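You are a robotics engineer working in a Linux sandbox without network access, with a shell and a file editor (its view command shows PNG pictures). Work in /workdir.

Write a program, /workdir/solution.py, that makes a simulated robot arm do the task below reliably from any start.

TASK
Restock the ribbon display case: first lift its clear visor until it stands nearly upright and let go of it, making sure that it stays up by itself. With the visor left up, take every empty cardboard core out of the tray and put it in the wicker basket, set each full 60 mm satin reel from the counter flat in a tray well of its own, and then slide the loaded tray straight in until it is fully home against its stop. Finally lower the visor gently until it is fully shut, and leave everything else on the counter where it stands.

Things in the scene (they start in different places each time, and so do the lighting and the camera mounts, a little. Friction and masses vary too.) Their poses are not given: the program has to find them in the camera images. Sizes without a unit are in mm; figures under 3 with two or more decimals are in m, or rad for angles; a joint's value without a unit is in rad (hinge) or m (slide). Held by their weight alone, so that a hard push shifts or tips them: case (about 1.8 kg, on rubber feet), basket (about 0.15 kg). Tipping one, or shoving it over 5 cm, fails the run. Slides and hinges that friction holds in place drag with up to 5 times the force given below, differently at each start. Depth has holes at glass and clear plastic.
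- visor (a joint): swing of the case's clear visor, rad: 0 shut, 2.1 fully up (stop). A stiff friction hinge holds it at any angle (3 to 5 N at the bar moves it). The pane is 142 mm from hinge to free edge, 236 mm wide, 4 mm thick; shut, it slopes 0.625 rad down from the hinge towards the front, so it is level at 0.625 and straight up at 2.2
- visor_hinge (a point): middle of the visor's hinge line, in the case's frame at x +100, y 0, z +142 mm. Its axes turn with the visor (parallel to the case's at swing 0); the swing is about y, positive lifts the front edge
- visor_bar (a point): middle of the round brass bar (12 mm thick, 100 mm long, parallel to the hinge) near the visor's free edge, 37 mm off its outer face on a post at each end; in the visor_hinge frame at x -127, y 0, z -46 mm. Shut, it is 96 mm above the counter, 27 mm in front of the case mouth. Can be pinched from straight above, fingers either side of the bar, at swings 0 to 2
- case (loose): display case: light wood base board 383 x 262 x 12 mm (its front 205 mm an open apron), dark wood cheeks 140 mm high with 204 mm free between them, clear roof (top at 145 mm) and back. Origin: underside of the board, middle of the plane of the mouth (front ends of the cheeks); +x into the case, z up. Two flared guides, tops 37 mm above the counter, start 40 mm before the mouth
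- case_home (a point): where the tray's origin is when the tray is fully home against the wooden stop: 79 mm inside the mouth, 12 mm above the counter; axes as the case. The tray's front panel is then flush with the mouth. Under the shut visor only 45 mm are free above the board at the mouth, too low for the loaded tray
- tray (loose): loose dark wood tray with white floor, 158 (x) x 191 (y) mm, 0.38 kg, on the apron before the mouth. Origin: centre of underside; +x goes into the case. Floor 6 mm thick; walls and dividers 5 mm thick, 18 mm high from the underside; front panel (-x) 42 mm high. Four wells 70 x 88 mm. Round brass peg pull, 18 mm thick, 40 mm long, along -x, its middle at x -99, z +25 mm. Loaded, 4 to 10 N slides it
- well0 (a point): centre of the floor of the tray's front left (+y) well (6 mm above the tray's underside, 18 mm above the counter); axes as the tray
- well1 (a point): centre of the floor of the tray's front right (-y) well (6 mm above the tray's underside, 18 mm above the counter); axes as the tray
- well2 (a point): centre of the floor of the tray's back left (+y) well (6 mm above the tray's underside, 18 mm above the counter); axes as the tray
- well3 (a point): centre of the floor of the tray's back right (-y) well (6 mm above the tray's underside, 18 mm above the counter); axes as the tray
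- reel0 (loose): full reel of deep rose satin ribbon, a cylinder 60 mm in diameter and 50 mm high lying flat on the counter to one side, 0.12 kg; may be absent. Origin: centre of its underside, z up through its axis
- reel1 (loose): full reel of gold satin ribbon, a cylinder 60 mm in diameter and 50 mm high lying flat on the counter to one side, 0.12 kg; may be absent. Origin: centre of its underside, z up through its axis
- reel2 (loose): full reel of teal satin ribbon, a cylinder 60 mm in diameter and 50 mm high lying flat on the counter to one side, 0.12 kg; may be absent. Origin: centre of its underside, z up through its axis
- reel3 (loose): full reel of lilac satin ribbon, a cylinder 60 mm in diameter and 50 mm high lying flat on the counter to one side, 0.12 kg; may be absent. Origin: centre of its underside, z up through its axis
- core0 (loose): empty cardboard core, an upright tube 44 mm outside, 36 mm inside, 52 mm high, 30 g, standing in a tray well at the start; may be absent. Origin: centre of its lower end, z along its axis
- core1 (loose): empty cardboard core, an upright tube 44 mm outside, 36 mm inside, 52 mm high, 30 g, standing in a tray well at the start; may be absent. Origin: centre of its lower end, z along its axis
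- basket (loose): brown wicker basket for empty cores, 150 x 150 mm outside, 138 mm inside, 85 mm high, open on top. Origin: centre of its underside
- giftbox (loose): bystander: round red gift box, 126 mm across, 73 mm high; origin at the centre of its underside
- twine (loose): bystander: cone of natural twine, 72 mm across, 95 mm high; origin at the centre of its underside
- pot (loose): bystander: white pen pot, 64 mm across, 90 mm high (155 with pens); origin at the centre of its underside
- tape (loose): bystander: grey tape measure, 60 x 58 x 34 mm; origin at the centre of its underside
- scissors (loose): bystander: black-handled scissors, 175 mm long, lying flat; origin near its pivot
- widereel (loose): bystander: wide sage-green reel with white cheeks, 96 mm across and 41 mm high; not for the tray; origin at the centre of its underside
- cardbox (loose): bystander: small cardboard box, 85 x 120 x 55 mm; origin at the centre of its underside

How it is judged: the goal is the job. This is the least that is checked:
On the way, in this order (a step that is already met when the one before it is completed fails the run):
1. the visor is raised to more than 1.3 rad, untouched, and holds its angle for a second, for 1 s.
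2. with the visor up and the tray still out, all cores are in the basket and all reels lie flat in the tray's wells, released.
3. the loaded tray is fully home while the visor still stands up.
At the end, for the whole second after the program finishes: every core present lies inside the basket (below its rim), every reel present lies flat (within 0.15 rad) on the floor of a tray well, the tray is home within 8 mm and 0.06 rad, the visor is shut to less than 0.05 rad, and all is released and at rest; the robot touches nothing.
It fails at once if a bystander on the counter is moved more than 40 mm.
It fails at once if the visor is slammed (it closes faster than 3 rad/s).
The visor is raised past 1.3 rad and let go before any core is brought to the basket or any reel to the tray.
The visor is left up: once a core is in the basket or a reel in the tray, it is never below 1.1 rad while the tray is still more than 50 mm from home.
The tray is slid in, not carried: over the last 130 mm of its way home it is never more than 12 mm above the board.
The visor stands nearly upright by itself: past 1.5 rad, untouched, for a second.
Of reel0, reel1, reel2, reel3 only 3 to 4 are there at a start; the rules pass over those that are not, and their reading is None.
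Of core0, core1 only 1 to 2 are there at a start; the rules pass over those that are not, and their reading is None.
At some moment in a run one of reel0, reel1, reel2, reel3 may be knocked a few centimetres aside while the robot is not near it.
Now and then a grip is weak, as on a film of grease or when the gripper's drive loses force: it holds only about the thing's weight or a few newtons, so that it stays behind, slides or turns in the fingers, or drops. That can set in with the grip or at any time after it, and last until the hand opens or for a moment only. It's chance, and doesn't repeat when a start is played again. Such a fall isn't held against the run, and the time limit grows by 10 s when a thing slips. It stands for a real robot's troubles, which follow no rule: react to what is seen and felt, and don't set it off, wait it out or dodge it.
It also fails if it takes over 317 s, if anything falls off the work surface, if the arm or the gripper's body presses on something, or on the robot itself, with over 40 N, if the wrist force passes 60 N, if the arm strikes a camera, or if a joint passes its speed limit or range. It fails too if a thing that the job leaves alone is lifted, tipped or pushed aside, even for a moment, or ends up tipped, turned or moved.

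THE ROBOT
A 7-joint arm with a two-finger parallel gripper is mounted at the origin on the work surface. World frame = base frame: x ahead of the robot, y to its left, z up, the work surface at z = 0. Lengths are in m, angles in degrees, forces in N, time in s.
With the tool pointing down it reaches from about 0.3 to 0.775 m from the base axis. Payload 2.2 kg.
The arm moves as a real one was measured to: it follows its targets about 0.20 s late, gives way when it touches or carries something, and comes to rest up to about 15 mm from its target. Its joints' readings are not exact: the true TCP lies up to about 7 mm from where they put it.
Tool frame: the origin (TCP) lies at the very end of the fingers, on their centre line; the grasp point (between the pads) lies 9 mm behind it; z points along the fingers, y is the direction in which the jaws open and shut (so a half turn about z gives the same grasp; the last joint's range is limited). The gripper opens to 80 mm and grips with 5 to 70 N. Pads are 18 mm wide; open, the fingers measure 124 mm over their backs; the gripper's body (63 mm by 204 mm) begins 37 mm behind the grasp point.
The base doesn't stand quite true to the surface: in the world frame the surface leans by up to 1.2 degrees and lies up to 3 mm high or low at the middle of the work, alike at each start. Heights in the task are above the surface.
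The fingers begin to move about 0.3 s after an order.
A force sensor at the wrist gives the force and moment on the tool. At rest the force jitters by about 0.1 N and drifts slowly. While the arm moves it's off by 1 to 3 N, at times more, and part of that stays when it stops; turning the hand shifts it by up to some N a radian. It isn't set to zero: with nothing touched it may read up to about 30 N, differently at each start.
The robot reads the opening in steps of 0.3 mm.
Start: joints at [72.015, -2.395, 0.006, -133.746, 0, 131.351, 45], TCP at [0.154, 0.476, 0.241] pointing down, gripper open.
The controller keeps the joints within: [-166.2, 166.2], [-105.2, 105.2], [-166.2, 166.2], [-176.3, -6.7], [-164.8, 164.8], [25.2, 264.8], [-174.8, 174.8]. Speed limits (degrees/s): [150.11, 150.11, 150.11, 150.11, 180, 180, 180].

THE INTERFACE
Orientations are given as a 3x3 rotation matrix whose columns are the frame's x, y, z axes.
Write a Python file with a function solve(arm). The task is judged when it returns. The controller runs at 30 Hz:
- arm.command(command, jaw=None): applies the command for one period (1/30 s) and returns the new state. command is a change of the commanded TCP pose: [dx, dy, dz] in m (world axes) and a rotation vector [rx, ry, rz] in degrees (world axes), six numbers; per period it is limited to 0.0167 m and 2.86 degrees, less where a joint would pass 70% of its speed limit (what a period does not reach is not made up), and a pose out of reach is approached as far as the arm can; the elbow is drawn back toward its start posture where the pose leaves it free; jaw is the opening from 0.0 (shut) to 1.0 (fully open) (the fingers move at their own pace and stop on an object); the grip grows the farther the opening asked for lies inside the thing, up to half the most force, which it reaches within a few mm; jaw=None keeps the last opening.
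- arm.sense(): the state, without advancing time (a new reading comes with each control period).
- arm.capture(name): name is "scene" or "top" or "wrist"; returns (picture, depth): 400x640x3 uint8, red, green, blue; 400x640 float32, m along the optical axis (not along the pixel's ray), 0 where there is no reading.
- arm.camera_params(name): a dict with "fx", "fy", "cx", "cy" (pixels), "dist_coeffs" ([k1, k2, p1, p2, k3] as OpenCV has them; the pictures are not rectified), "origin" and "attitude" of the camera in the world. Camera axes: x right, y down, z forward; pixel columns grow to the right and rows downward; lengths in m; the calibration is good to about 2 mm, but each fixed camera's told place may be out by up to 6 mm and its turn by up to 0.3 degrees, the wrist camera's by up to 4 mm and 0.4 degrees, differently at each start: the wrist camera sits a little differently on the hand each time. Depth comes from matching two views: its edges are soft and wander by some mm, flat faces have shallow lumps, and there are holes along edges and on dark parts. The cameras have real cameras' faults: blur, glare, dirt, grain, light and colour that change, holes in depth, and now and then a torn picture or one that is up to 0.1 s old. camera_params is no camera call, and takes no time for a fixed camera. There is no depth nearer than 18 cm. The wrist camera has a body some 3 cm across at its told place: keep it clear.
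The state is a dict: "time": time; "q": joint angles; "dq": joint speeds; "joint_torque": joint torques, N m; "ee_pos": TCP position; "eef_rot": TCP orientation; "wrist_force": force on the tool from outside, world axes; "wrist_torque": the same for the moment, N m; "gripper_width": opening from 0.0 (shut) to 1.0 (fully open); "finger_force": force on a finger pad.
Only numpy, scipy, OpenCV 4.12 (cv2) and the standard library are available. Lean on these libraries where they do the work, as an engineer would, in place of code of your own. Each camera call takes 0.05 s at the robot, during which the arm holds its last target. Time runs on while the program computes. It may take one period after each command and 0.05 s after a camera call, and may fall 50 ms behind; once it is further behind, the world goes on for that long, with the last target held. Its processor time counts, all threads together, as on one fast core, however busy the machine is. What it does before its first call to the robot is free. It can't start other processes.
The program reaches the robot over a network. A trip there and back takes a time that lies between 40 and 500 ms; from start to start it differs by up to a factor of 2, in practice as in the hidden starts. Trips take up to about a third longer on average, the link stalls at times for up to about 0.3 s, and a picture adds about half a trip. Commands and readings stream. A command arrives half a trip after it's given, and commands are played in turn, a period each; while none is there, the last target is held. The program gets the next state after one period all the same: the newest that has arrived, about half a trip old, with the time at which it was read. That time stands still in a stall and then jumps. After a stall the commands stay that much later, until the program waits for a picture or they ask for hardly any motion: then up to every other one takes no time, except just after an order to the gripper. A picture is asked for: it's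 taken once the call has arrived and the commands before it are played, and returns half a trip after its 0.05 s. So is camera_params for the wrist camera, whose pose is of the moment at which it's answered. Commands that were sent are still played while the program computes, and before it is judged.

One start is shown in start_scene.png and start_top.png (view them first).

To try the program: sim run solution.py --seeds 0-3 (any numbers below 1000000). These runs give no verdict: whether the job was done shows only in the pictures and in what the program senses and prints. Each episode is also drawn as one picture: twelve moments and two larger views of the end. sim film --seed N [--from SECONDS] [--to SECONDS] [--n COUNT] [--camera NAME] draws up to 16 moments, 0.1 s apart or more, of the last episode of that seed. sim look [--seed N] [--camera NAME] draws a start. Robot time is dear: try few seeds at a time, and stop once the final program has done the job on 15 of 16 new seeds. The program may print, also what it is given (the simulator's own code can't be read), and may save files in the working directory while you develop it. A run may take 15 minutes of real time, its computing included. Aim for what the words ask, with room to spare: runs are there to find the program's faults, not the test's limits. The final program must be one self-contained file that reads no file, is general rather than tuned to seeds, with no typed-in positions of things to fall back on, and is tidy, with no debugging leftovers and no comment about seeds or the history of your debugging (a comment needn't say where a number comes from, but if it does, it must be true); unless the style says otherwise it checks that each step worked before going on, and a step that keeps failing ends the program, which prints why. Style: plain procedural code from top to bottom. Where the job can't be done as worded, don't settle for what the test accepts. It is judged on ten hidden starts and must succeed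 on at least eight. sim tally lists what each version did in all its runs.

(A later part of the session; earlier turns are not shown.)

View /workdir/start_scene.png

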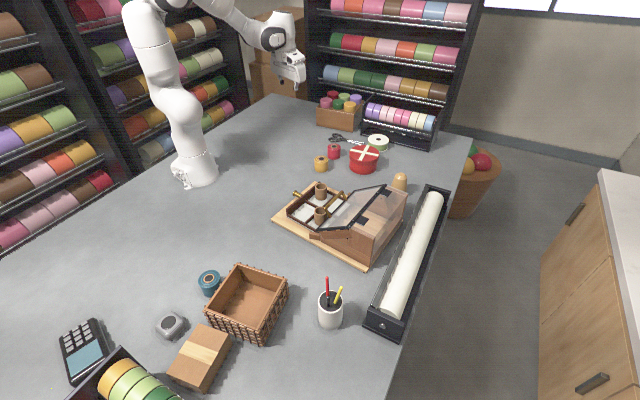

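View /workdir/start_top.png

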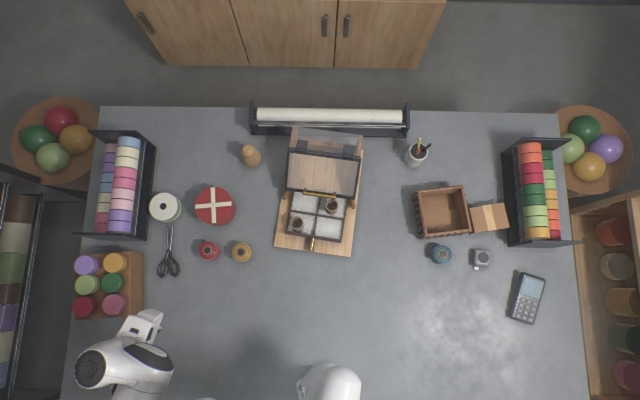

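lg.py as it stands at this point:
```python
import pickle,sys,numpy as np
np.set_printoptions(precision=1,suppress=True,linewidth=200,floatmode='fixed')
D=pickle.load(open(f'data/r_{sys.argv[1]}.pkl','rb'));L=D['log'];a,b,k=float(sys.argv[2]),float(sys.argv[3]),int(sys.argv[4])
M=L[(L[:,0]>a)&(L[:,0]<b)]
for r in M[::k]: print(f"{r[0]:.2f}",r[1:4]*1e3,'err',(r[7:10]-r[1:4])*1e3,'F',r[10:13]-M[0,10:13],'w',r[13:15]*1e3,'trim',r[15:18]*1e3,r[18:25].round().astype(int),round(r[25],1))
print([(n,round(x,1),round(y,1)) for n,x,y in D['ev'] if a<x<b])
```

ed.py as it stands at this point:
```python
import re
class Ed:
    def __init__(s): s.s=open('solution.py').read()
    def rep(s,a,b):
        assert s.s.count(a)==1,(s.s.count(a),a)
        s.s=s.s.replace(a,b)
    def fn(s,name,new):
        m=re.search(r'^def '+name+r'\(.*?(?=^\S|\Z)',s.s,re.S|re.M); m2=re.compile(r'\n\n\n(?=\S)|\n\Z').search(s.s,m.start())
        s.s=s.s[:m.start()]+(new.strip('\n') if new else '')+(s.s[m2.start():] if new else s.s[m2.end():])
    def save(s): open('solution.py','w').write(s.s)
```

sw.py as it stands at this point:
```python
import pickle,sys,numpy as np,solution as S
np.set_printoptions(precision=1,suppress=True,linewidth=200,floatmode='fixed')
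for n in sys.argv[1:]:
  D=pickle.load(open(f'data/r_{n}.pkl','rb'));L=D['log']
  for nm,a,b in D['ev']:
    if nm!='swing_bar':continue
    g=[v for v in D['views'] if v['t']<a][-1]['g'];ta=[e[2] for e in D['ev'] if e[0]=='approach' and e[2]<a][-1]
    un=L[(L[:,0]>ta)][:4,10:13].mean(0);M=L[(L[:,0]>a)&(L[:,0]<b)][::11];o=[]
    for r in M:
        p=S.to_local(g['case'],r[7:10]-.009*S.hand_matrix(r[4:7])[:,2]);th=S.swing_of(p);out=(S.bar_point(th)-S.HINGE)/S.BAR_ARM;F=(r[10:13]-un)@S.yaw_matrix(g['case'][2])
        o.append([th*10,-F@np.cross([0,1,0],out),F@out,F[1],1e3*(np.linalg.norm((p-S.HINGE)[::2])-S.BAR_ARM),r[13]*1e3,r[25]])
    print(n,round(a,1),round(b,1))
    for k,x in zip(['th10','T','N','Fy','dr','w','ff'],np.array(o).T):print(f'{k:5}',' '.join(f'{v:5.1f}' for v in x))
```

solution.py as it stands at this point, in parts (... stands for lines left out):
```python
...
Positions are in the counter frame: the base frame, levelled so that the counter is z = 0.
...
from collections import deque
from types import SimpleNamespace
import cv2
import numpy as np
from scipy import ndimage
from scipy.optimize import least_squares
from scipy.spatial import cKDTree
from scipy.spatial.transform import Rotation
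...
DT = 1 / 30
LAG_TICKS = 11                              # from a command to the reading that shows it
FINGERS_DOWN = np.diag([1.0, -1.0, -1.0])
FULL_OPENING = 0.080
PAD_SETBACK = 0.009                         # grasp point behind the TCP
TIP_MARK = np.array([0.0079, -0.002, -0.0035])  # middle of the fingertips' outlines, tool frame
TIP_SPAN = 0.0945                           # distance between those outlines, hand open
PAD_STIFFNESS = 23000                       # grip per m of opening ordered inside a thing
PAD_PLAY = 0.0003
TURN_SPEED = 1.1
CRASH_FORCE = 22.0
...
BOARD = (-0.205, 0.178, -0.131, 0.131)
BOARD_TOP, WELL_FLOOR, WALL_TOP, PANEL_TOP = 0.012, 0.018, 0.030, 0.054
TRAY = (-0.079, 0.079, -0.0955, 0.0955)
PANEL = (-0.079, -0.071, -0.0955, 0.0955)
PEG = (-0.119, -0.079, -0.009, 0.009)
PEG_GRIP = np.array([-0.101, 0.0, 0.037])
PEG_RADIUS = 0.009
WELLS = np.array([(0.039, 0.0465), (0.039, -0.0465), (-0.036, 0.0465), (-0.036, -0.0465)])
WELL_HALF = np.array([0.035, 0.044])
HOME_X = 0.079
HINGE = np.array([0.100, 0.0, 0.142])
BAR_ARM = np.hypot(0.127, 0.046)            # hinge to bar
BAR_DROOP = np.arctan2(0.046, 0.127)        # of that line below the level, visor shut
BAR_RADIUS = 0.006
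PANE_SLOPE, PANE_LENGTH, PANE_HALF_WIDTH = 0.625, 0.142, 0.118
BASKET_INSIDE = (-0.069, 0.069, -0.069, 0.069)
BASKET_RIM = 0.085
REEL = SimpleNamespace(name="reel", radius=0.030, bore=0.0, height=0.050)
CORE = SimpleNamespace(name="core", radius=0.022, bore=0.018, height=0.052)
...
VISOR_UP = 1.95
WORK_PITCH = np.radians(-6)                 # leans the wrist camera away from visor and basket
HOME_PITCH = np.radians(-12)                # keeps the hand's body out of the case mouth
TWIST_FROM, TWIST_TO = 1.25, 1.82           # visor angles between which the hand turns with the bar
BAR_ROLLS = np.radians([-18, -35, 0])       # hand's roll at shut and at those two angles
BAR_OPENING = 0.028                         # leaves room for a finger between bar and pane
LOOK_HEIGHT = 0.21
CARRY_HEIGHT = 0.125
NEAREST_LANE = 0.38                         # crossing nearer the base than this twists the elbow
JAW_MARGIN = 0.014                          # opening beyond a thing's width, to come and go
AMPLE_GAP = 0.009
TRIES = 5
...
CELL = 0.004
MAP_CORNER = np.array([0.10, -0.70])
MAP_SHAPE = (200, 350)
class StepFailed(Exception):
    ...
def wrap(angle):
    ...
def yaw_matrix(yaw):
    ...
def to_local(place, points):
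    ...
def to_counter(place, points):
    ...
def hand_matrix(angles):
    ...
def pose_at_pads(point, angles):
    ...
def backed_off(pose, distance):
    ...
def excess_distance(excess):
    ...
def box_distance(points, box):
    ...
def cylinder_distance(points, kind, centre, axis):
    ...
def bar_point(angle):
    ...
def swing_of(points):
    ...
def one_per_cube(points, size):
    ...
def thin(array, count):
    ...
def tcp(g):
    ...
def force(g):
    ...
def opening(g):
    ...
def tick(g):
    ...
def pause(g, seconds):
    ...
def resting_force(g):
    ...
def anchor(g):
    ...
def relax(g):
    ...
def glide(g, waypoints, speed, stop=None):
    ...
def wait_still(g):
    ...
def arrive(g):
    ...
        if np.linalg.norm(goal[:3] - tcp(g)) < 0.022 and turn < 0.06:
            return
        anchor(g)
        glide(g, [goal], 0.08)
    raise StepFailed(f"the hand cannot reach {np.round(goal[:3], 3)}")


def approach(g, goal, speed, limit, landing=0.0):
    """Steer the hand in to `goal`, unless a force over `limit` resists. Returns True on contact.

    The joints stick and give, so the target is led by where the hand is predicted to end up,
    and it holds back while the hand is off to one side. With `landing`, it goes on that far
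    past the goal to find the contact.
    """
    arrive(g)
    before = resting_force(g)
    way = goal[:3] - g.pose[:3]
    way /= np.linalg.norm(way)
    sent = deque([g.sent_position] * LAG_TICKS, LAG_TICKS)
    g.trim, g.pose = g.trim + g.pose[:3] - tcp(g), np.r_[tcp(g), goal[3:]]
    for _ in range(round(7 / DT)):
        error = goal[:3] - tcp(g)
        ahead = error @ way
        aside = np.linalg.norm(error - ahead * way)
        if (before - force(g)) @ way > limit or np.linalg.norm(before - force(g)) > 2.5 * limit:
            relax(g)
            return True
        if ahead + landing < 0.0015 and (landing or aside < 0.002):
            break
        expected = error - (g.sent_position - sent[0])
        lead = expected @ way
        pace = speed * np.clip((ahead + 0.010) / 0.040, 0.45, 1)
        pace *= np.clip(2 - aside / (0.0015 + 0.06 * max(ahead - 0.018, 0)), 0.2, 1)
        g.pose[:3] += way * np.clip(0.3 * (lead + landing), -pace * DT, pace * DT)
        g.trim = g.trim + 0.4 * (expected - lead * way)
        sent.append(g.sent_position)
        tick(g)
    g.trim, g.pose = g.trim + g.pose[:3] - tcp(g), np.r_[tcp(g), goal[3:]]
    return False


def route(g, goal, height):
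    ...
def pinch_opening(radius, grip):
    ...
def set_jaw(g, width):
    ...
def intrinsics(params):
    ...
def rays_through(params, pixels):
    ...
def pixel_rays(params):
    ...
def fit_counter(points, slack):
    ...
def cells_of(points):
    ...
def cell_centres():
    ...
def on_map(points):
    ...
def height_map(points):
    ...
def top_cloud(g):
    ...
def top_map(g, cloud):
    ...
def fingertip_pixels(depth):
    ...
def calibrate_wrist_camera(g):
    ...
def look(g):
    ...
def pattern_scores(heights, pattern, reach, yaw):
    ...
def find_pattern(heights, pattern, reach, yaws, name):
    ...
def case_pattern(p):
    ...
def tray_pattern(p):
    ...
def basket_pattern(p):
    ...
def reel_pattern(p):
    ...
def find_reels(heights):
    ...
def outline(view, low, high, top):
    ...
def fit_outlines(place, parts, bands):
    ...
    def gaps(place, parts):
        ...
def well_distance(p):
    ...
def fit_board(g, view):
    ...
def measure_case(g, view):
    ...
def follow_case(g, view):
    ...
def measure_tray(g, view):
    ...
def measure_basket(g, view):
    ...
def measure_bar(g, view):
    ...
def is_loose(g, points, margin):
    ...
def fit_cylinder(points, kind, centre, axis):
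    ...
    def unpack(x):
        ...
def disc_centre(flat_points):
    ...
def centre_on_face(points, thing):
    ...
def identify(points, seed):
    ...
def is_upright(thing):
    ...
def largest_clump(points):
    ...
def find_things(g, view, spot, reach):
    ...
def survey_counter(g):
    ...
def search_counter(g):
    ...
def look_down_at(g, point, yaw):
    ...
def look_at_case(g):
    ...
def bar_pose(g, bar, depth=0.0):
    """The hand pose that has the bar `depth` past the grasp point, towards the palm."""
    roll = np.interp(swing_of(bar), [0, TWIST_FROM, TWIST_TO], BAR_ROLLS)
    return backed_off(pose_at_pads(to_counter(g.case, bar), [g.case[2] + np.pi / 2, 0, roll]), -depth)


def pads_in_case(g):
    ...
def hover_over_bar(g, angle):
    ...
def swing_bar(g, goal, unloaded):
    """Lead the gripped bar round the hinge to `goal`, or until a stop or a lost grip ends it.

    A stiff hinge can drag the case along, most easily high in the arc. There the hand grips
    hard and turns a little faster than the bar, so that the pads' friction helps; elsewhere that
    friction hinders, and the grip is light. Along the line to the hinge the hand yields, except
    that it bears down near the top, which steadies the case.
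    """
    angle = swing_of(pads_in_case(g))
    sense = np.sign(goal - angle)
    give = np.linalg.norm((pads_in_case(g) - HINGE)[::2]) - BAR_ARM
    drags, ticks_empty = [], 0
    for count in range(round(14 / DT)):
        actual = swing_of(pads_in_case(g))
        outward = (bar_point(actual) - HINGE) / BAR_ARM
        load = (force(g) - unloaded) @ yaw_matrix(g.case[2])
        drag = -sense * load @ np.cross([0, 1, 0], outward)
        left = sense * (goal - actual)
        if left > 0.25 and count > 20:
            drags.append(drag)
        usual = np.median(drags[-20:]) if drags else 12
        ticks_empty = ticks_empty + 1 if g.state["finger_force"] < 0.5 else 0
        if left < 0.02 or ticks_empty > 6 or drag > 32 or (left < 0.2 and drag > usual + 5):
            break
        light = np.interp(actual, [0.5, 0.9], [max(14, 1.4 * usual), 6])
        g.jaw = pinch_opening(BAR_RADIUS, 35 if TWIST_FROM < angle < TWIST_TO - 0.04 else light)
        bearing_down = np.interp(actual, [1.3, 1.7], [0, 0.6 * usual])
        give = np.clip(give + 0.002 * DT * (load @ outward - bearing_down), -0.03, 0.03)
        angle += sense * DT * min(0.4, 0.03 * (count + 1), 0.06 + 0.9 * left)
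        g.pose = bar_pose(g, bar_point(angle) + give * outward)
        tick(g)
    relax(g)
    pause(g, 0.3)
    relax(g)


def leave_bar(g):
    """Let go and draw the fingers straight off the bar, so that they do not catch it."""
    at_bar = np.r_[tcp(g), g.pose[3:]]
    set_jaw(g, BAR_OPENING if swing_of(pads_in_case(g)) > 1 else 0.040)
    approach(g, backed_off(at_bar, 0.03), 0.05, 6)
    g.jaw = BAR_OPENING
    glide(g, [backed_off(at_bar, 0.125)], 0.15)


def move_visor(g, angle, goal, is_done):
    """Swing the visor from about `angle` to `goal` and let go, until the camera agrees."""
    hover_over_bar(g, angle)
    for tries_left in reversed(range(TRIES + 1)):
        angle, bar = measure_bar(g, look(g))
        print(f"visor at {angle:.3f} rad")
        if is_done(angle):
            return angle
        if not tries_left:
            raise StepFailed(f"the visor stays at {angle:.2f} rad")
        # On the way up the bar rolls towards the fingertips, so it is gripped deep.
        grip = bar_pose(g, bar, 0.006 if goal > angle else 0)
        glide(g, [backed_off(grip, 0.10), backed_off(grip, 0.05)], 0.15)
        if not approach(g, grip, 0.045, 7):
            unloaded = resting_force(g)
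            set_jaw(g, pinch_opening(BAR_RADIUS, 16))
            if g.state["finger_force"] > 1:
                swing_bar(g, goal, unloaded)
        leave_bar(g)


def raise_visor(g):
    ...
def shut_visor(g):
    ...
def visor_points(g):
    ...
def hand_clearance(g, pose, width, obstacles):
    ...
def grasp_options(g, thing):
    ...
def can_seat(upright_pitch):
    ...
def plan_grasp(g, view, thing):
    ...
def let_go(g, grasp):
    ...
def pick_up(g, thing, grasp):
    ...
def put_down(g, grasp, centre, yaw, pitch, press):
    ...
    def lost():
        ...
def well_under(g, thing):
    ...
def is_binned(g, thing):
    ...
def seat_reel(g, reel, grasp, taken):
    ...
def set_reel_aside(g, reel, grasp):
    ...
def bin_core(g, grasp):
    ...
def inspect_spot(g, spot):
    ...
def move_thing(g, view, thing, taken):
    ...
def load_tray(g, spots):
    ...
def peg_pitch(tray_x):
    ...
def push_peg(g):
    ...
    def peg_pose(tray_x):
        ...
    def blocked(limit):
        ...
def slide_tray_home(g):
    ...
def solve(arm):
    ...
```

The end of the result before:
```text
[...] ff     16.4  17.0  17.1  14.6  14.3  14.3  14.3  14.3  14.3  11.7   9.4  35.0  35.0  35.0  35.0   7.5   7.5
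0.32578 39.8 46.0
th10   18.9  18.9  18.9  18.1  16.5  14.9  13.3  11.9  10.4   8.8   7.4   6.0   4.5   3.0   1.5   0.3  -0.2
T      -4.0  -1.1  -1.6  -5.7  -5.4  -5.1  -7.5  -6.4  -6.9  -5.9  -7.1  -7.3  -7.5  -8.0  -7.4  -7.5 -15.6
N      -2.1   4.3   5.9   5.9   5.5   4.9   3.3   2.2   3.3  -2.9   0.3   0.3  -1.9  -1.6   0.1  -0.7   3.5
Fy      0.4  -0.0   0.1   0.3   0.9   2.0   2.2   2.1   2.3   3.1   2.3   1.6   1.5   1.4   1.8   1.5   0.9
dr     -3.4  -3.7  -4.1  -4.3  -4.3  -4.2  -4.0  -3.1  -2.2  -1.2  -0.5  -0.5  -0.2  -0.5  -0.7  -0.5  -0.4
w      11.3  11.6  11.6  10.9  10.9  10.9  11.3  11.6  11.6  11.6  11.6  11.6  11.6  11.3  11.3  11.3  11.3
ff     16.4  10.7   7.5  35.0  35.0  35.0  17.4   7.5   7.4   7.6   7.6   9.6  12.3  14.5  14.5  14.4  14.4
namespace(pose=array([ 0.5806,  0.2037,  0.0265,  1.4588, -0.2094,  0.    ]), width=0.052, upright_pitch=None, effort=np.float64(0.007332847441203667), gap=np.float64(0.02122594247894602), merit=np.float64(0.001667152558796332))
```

```bash
cd /workdir; python3 lg.py 0.34784 12.5 15.5 4 | cut -c1-110,125-200;python3 lg.py 0.34784 27 30.4 6 | cut -c1-90,125-200
```

```text
12.53 [599.3  27.5  75.3] err [-2.5 -0.4 22.9] F [0.0 0.0 0.0] w [28.0 28.0] trim [10.4  0.3  3.2] [   5   24   169  -47] 0.0
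12.66 [599.9  27.5  73.5] err [-1.2 -0.3 19.0] F [-0.3  0.1  0.4] w [28.0 28.0] trim [9.6 0.2 3.0] [   5   25   170  -47] 0.0
12.79 [599.9  27.5  73.4] err [ 0.2 -0.1 13.4] F [ 0.4 -0.1  0.3] w [28.0 28.0] trim [9.6 0.3 2.9] [   4   26   170  -47] 0.0
12.93 [601.5  27.5  83.0] err [ 0.5  0.0 -1.1] F [ 0.5  0.3 -0.5] w [28.0 28.0] trim [ 8.4  0.3 -6.2] [   4     1  170  -47] 0.0
13.06 [601.5  27.5  83.0] err [ 1.8  0.1 -4.7] F [ 0.4 -0.2 -0.5] w [28.0 11.0] trim [ 8.4  0.3 -6.2] [   4     1  171  -47] 0.0
13.19 [601.5  27.5  83.0] err [ 2.4  0.1 -6.6] F [ 0.1  0.1 -0.4] w [28.0 11.0] trim [ 8.4  0.3 -6.2] [   4     1  171  -47] 0.0
13.33 [601.5  27.5  83.0] err [ 3.1  0.2 -6.4] F [ 0.3  0.3 -0.3] w [28.0 11.0] trim [ 8.4  0.3 -6.2] [   4     1  171  -47] 0.0
13.46 [601.5  27.5  83.0] err [ 3.6  0.3 -6.0] F [ 0.1  0.1 -0.1] w [28.0 11.0] trim [ 8.4  0.3 -6.2] [   4     1  171  -47] 0.0
13.59 [601.5  27.5  83.0] err [ 3.7  0.3 -5.9] F [ 0.2 -0.1  0.1] w [28.0 11.0] trim [ 8.4  0.3 -6.2] [   4     1  171  -47] 0.0
13.72 [601.5  27.5  83.0] err [ 3.7  0.3 -5.9] F [ 0.1  0.0 -0.2] w [20.5 11.0] trim [ 8.4  0.3 -6.2] [   4     1  171  -47] 0.0
13.86 [601.5  27.5  83.0] err [ 3.7  0.3 -5.9] F [ 0.2  0.0 -0.1] w [12.0 11.0] trim [ 8.4  0.3 -6.2] [   4     1  171  -47] 0.0
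13.99 [601.5  27.5  83.0] err [ 3.7  0.3 -5.9] F [ 0.2  0.1 -0.1] w [10.9 11.0] trim [ 8.4  0.3 -6.2] [   4     1  171  -47] 0.0
14.12 [601.5  27.5  83.0] err [ 3.7  0.3 -5.9] F [ 0.1  0.1 -0.1] w [10.9 40.0] trim [ 8.4  0.3 -6.2] [   4     1  171  -47] 0.0
14.26 [601.5  27.5  83.0] err [ 3.7  0.3 -5.9] F [ 0.2  0.0 -0.1] w [10.9 40.0] trim [ 8.4  0.3 -6.2] [   4     1  171  -47] 0.0
14.39 [601.5  27.5  83.0] err [ 3.7  0.4 -5.9] F [ 0.2 -0.0 -0.2] w [10.9 40.0] trim [ 8.4  0.3 -6.2] [   4     1  171  -47] 0.0
14.53 [601.5  27.5  83.0] err [ 3.7  0.3 -5.9] F [ 0.2  0.0 -0.0] w [10.9 40.0] trim [ 8.4  0.3 -6.2] [   4     1  171  -47] 0.0
14.66 [601.5  27.5  83.0] err [ 3.7  0.4 -5.9] F [ 0.2  0.1 -0.1] w [11.3 40.0] trim [ 8.4  0.3 -6.2] [   4     1  171  -47] 0.0
14.75 [601.5  27.5  83.0] err [ 3.7  0.4 -5.9] F [ 0.2  0.1 -0.2] w [17.8 40.0] trim [ 8.4  0.3 -6.2] [   4     1  171  -47] 0.0
14.93 [601.5  27.5  83.0] err [ 3.7  0.4 -5.9] F [ 0.2  0.1 -0.2] w [34.9 40.0] trim [ 8.4  0.3 -6.2] [   4     1  171  -47] 0.0
15.06 [601.5  27.5  83.0] err [ 3.7  0.4 -5.9] F [ 0.2  0.1 -0.1] w [39.7 40.0] trim [ 8.4  0.3 -6.2] [   4     1  171  -47] 0.0
15.19 [601.5  27.5  83.0] err [ 3.7  0.4 -5.9] F [ 0.1  0.1 -0.2] w [40.0 40.0] trim [ 8.4  0.3 -6.2] [   4     1  171  -47] 0.0
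15.32 [601.5  27.5  83.0] err [ 3.7  0.4 -5.9] F [ 0.3  0.0 -0.2] w [40.0 40.0] trim [ 8.4  0.3 -6.2] [   4     1  171  -47] 0.0
15.46 [601.5  27.5  83.0] err [ 3.7  0.4 -5.9] F [ 0.2 -0.0 -0.2] w [40.0 40.0] trim [ 8.4  0.3 -6.2] [   4     1  171  -47] 0.0
[('set_jaw', 13.0, 14.1), ('set_jaw', 14.1, 15.2), ('approach', 15.2, 17.8)]
27.03 [613.1  28.4 220.3] err [-12.3  -0.7 -52.9] F [0.0 0.0 0.0] w [11.3 11.2] trim [ 4.8  1  173  -47] 14.7
27.24 [619.7  28.9 229.6] err [-16.2  -0.9 -51.8] F [ 0.7  0.4 -0.3] w [11.3 11.2] trim [ 4    1  174  -47] 14.7
27.43 [627.9  29.6 238.0] err [-21.4  -1.2 -51.3] F [ 0.5  0.6 -0.3] w [11.3 11.3] trim [ 3    1  174  -47] 14.3
27.64 [636.2  30.2 246.0] err [-25.6  -1.4 -49.5] F [-0.8  0.0  0.7] w [11.6 11.4] trim [ 3    1  174  -47] 12.7
27.83 [644.8  30.9 253.1] err [-27.5  -1.5 -47.3] F [-0.1  0.5  0.8] w [11.6 10.2] trim [ 2    1  174  -47] 11.4
28.04 [653.9  31.6 259.3] err [-28.5  -1.4 -43.7] F [-1.1  0.3  0.6] w [11.6 10.2] trim [ 1    1  174  -47] 10.1
28.23 [663.7  32.3 264.4] err [-32.2  -1.8 -41.8] F [-0.9 -1.3 -0.1] w [10.9 10.2] trim [ 9    1  170  -47] 33.0
28.43 [675.0  33.2 267.3] err [-36.1  -2.7 -36.3] F [ 2.1 -1.0 -2.1] w [10.9 10.2] trim [ 4    1  162  -47] 35.0
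28.63 [686.5  34.1 269.0] err [-39.5  -3.6 -30.3] F [ 0.8 -1.5 -0.1] w [10.9 10.2] trim [ 9    1  152  -47] 35.0
28.83 [697.7  35.0 270.2] err [-41.9  -4.3 -24.5] F [-1.0 -1.5  1.8] w [10.9 10.2] trim [ 2    1  143  -47] 35.0
29.03 [708.7  35.8 270.3] err [-43.0  -4.8 -18.7] F [ 0.4 -0.9  2.6] w [10.9 11.4] trim [ 5    1  134  -47] 35.0
29.23 [720.4  36.7 269.2] err [-43.2  -4.9 -12.8] F [-1.3 -0.3  4.0] w [10.9 11.4] trim [ 1 124 -47] 35.0
29.43 [731.4  37.6 267.0] err [-42.9  -5.0  -6.0] F [-3.1 -0.6  6.9] w [10.9 11.4] trim [ 1 115 -47] 35.0
29.63 [739.4  38.2 264.6] err [-36.8  -4.0  -1.6] F [-2.7 -0.5  7.8] w [11.6 11.4] trim [ 1 110 -47] 8.0
29.83 [744.5  38.6 263.0] err [-30.1  -3.1   2.5] F [-4.7 -1.1 11.5] w [11.6 11.4] trim [ 1 107 -47] 8.0
30.03 [747.7  38.8 262.3] err [-23.9  -2.4   5.9] F [-4.9 -0.9 13.9] w [11.6 11.4] trim [ 1 106 -47] 8.2
30.23 [726.4  36.7 268.8] err [4.6 0.5 1.0] F [-4.6 -0.5 14.9] w [11.6 11.4] trim [0.0 0.0] 8.2
[]
```

```bash
cd /workdir; python3 - <<'E'
from ed import Ed
import re
e=Ed()
e.s=re.sub(r"TWIST_FROM, TWIST_TO = .*\nBAR_ROLLS = .*\n","TWIST_FROM, TWIST_TO = 1.20, 1.75           # visor angles between which the hand outturns the bar\nBAR_ROLLS = np.radians([-18, -35, 7, -2])   # hand's roll: shut, at those two angles, and up\n",e.s)
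e.rep("[0, TWIST_FROM, TWIST_TO], BAR_ROLLS","[0, TWIST_FROM, TWIST_TO, 2.05], BAR_ROLLS")
e.rep("[max(14, 1.4 * usual), 6])","[max(14, 1.4 * usual), 8])")
e.rep("35 if TWIST_FROM < angle < TWIST_TO - 0.04 else light","35 if TWIST_FROM + 0.02 < angle < TWIST_TO - 0.04 else light")
e.rep('''        bearing_down = np.interp(actual, [1.3, 1.7], [0, 0.6 * usual])
        give = np.clip(give + 0.002 * DT * (load @ outward - bearing_down), -0.03, 0.03)
        angle += sense * DT * min(0.4,''','''        bearing_down = usual * np.interp(actual, [0.3, 0.6, 1.1, 1.55], [0, early_pull, early_pull, 0.6])
        give = np.clip(give + 0.003 * DT * (load @ outward - bearing_down), -0.03, 0.03)
        angle += sense * DT * min(0.33,''')
e.rep("    drags, ticks_empty = [], 0\n","    early_pull = -0.35 if sense > 0 else 0\n    drags, ticks_empty = [], 0\n")
e.rep('''Along the line to the hinge the hand yields, except
    that it bears down near the top, which steadies the case.''','''Along the line to the hinge the hand yields, but for
    a small pull early in the lift and a push near the top, which both steady the case.''')
e.rep("0.006 if goal > angle","0.005 if goal > angle")
e.rep('''        if ahead + landing < 0.0015 and (landing or aside < 0.002):
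            break
        expected = error - (g.sent_position - sent[0])
        lead = expected @ way
        pace = speed * np.clip((ahead + 0.010) / 0.040, 0.45, 1)
''','''        if ahead + landing < 0.0015 and (landing or aside < tolerance):
            break
        expected = error - (g.sent_position - sent[0])
        lead = expected @ way
        pace = speed * np.clip((lead + 0.005) / 0.025, 0.4 if landing else 0.25, 1)
''')
e.rep("limit, landing=0.0):","limit, landing=0.0, tolerance=0.002):")
e.rep("aside / (0.0015 + 0.06","aside / (0.75 * tolerance + 0.06")
e.rep("approach(g, backed_off(at_bar, 0.03), 0.05, 6)","approach(g, backed_off(at_bar, 0.03), 0.05, 6, tolerance=0.0035)")
e.save()
w=open('wrap.txt').read()
w=w.replace("#INJECT","""_ap=approach; _sj=set_jaw
def approach(g,goal,*a,**k):
    _D['goal']=goal; return _ap(g,goal,*a,**k)
def set_jaw(g,w):
    _sj(g,w)
    if 'goal' in _D and w<opening(g)+.001 and w<.02: print('   gripped',_f(tcp(g)-_D['goal'][:3]),_f(opening(g)),round(g.state['finger_force']))
""")
open('wrap.txt','w').write(w)
E
cat > inj1.txt <<'E'
def load_tray(g,s): look_at_case(g)
def slide_tray_home(g): pass
def shut_visor(g): pass
E
cat solution.py wrap.txt inj1.txt > dev.py; sim run dev.py --seeds 8,5 > o.txt; cat o.txt; python3 sw.py $(grep -oP 'r_\K0\.\d+' o.txt)
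```

```text
seed 8: ran (32.77 s, 1.0 s of it while the program computed)
  peaks (forces smoothed over 0.04 s; joint_speed as a share of its limit): {'wrist_N': 13.65, 'joint_speed': 0.56}
  printed:
    [   5.8]    measure_tray case [624.2  29.2  75. ] tray-in-case [-76.5  -2.6] -24 z 9.5
    [   9.1]    measure_bar [-27.4   0.   96.2] off [-0.3  0.  -0.1]
    [   9.1] visor at 0.002 rad
    [  12.6]    approach  [ 0.3 -0.1  1.4] 2.6s
    [  13.8]    gripped [ 3.1  0.2 -2.9] 11.3 12
    [  21.1]    swing_bar [108.6  -0.7 269.3]
    [  24.7]    approach  [-0.1 -0.  -1.5] 2.7s
    [  26.4]    measure_bar [107.5   0.  277.5] off [0.  0.  0.7]
    [  26.4] visor at 1.973 rad
    [  27.9]    measure_bar [107.2   0.  277.4] off [0.  0.  0.5]
    [  31.1]    measure_tray case [626.   29.2  71.4] tray-in-case [-76.7  -2.6] -20 z 9.6
    [  31.1] done
    /workdir/data/r_0.34784.pkl
seed 5: ran (32.63 s, 0.92 s of it while the program computed)
  peaks (forces smoothed over 0.04 s; joint_speed as a share of its limit): {'wrist_N': 14.18, 'joint_speed': 0.61}
  printed:
    [   5.5]    measure_tray case [ 641.6   17.2 -104.8] tray-in-case [-83.4  -2.8] -83 z 10.
    [   8.7]    measure_bar [-28.1   0.   96.2] off [-0.9  0.  -0.3]
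    [   8.7] visor at 0.004 rad
    [  12.5]    approach  [-0.3  0.2  1.4] 2.8s
    [  13.4]    gripped [1.5 0.  1.4] 11.3 16
    [  20.7]    swing_bar [107.3  -1.3 274. ]
    [  24.7]    approach  [-0.8  0.1 -1.5] 3.0s
    [  26.5]    measure_bar [105.8   0.  277.6] off [0.  0.  0.7]
    [  26.5] visor at 1.961 rad
    [  27.9]    measure_bar [105.8   0.  277.6] off [0.  0.  0.6]
    [  31.2]    measure_tray case [ 642.1   17.2 -104.6] tray-in-case [-83.4  -2.9] -85 z 10.1
    [  31.2] done
    /workdir/data/r_0.32578.pkl
seed 5 drawn, picture: /workdir/pics/film_39_5.png
seed 8 drawn, picture: /workdir/pics/film_39_8.png
2 run
0.34784 13.8 21.1
th10   -0.6  -0.6  -0.6  -0.6  -0.1   1.1   2.3   3.4   4.6   5.8   7.1   8.2   9.5  10.8  12.2  13.8  15.4  17.2  18.3  19.3
T      -1.3  -3.7  -2.1   7.5   9.5   9.6   9.6   9.7   9.5   9.0   9.9  10.0   9.5   8.6   8.1   6.5   6.6   8.5   9.0   8.6
N       0.6   1.4   1.8   2.1   1.5   0.7   1.0   1.5   2.1   1.3  -4.3  -4.8   0.6 -10.7 -10.1  -6.0  -0.0   6.7   5.6   4.3
Fy      0.3   0.1   0.2   0.1   0.4  -0.0  -0.6  -0.1   0.5   0.6  -0.9   0.4  -0.6  -1.0  -1.4  -2.3  -0.1   0.1  -0.1  -0.3
dr     -1.2  -1.1  -1.0  -1.1  -1.6  -2.5  -3.2  -3.6  -3.7  -3.6  -3.1  -2.5  -2.4  -3.4  -3.4  -3.4  -2.6  -1.6  -0.3   0.9
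w      11.3  11.3  11.3  11.3  11.3  11.3  11.3  11.3  11.3  11.3  11.3  11.6  11.6  10.9  10.9  10.9  10.9  11.6  11.6  11.6
ff     11.6  11.6  12.2  12.2  11.6  14.1  14.8  14.8  14.8  14.8  14.6  12.9  11.5  35.0  35.0  35.0  35.0   9.8   9.6   9.5
0.32578 13.4 20.7
th10   -0.3  -0.3  -0.3  -0.0   1.1   2.2   3.3   4.3   5.5   6.8   7.9   9.1  10.4  11.7  13.2  14.9  16.5  17.8  18.7  19.4
T      -3.4  -3.3   4.5   9.2   9.4   9.4   9.7   9.7   9.7   9.1   8.8   9.3  10.4   8.7   6.7   6.0   6.0   8.2   8.7   8.3
N       1.9   2.3   1.7   1.1   1.3   2.2   0.8   1.8   1.1  -1.8  -4.4   0.8  -1.0 -10.5  -7.0  -2.7   4.0   5.0   4.3   4.4
Fy     -0.1   0.3   0.1   0.2   0.0   0.7   0.2   0.4   0.4   0.6   0.6   0.4  -0.6   1.1   1.0   1.1  -0.2  -0.3  -1.2  -1.3
dr     -0.8  -0.6  -0.6  -0.8  -1.0  -1.0  -0.8  -0.5   0.1   1.0   2.0   2.8   2.9   2.7   2.4   2.2   3.0   4.0   5.1   5.9
w      11.3  11.3  11.3  11.3  11.3  11.3  11.3  11.3  11.3  11.3  11.6  11.6  11.3  10.9  10.9  10.9  10.9  11.6  11.6  11.6
ff     16.3  16.9  17.1  14.5  14.3  14.3  14.3  14.3  14.3  14.2  12.5  10.9  14.3  35.0  35.0  35.0  27.3   9.2   9.1   9.1
```

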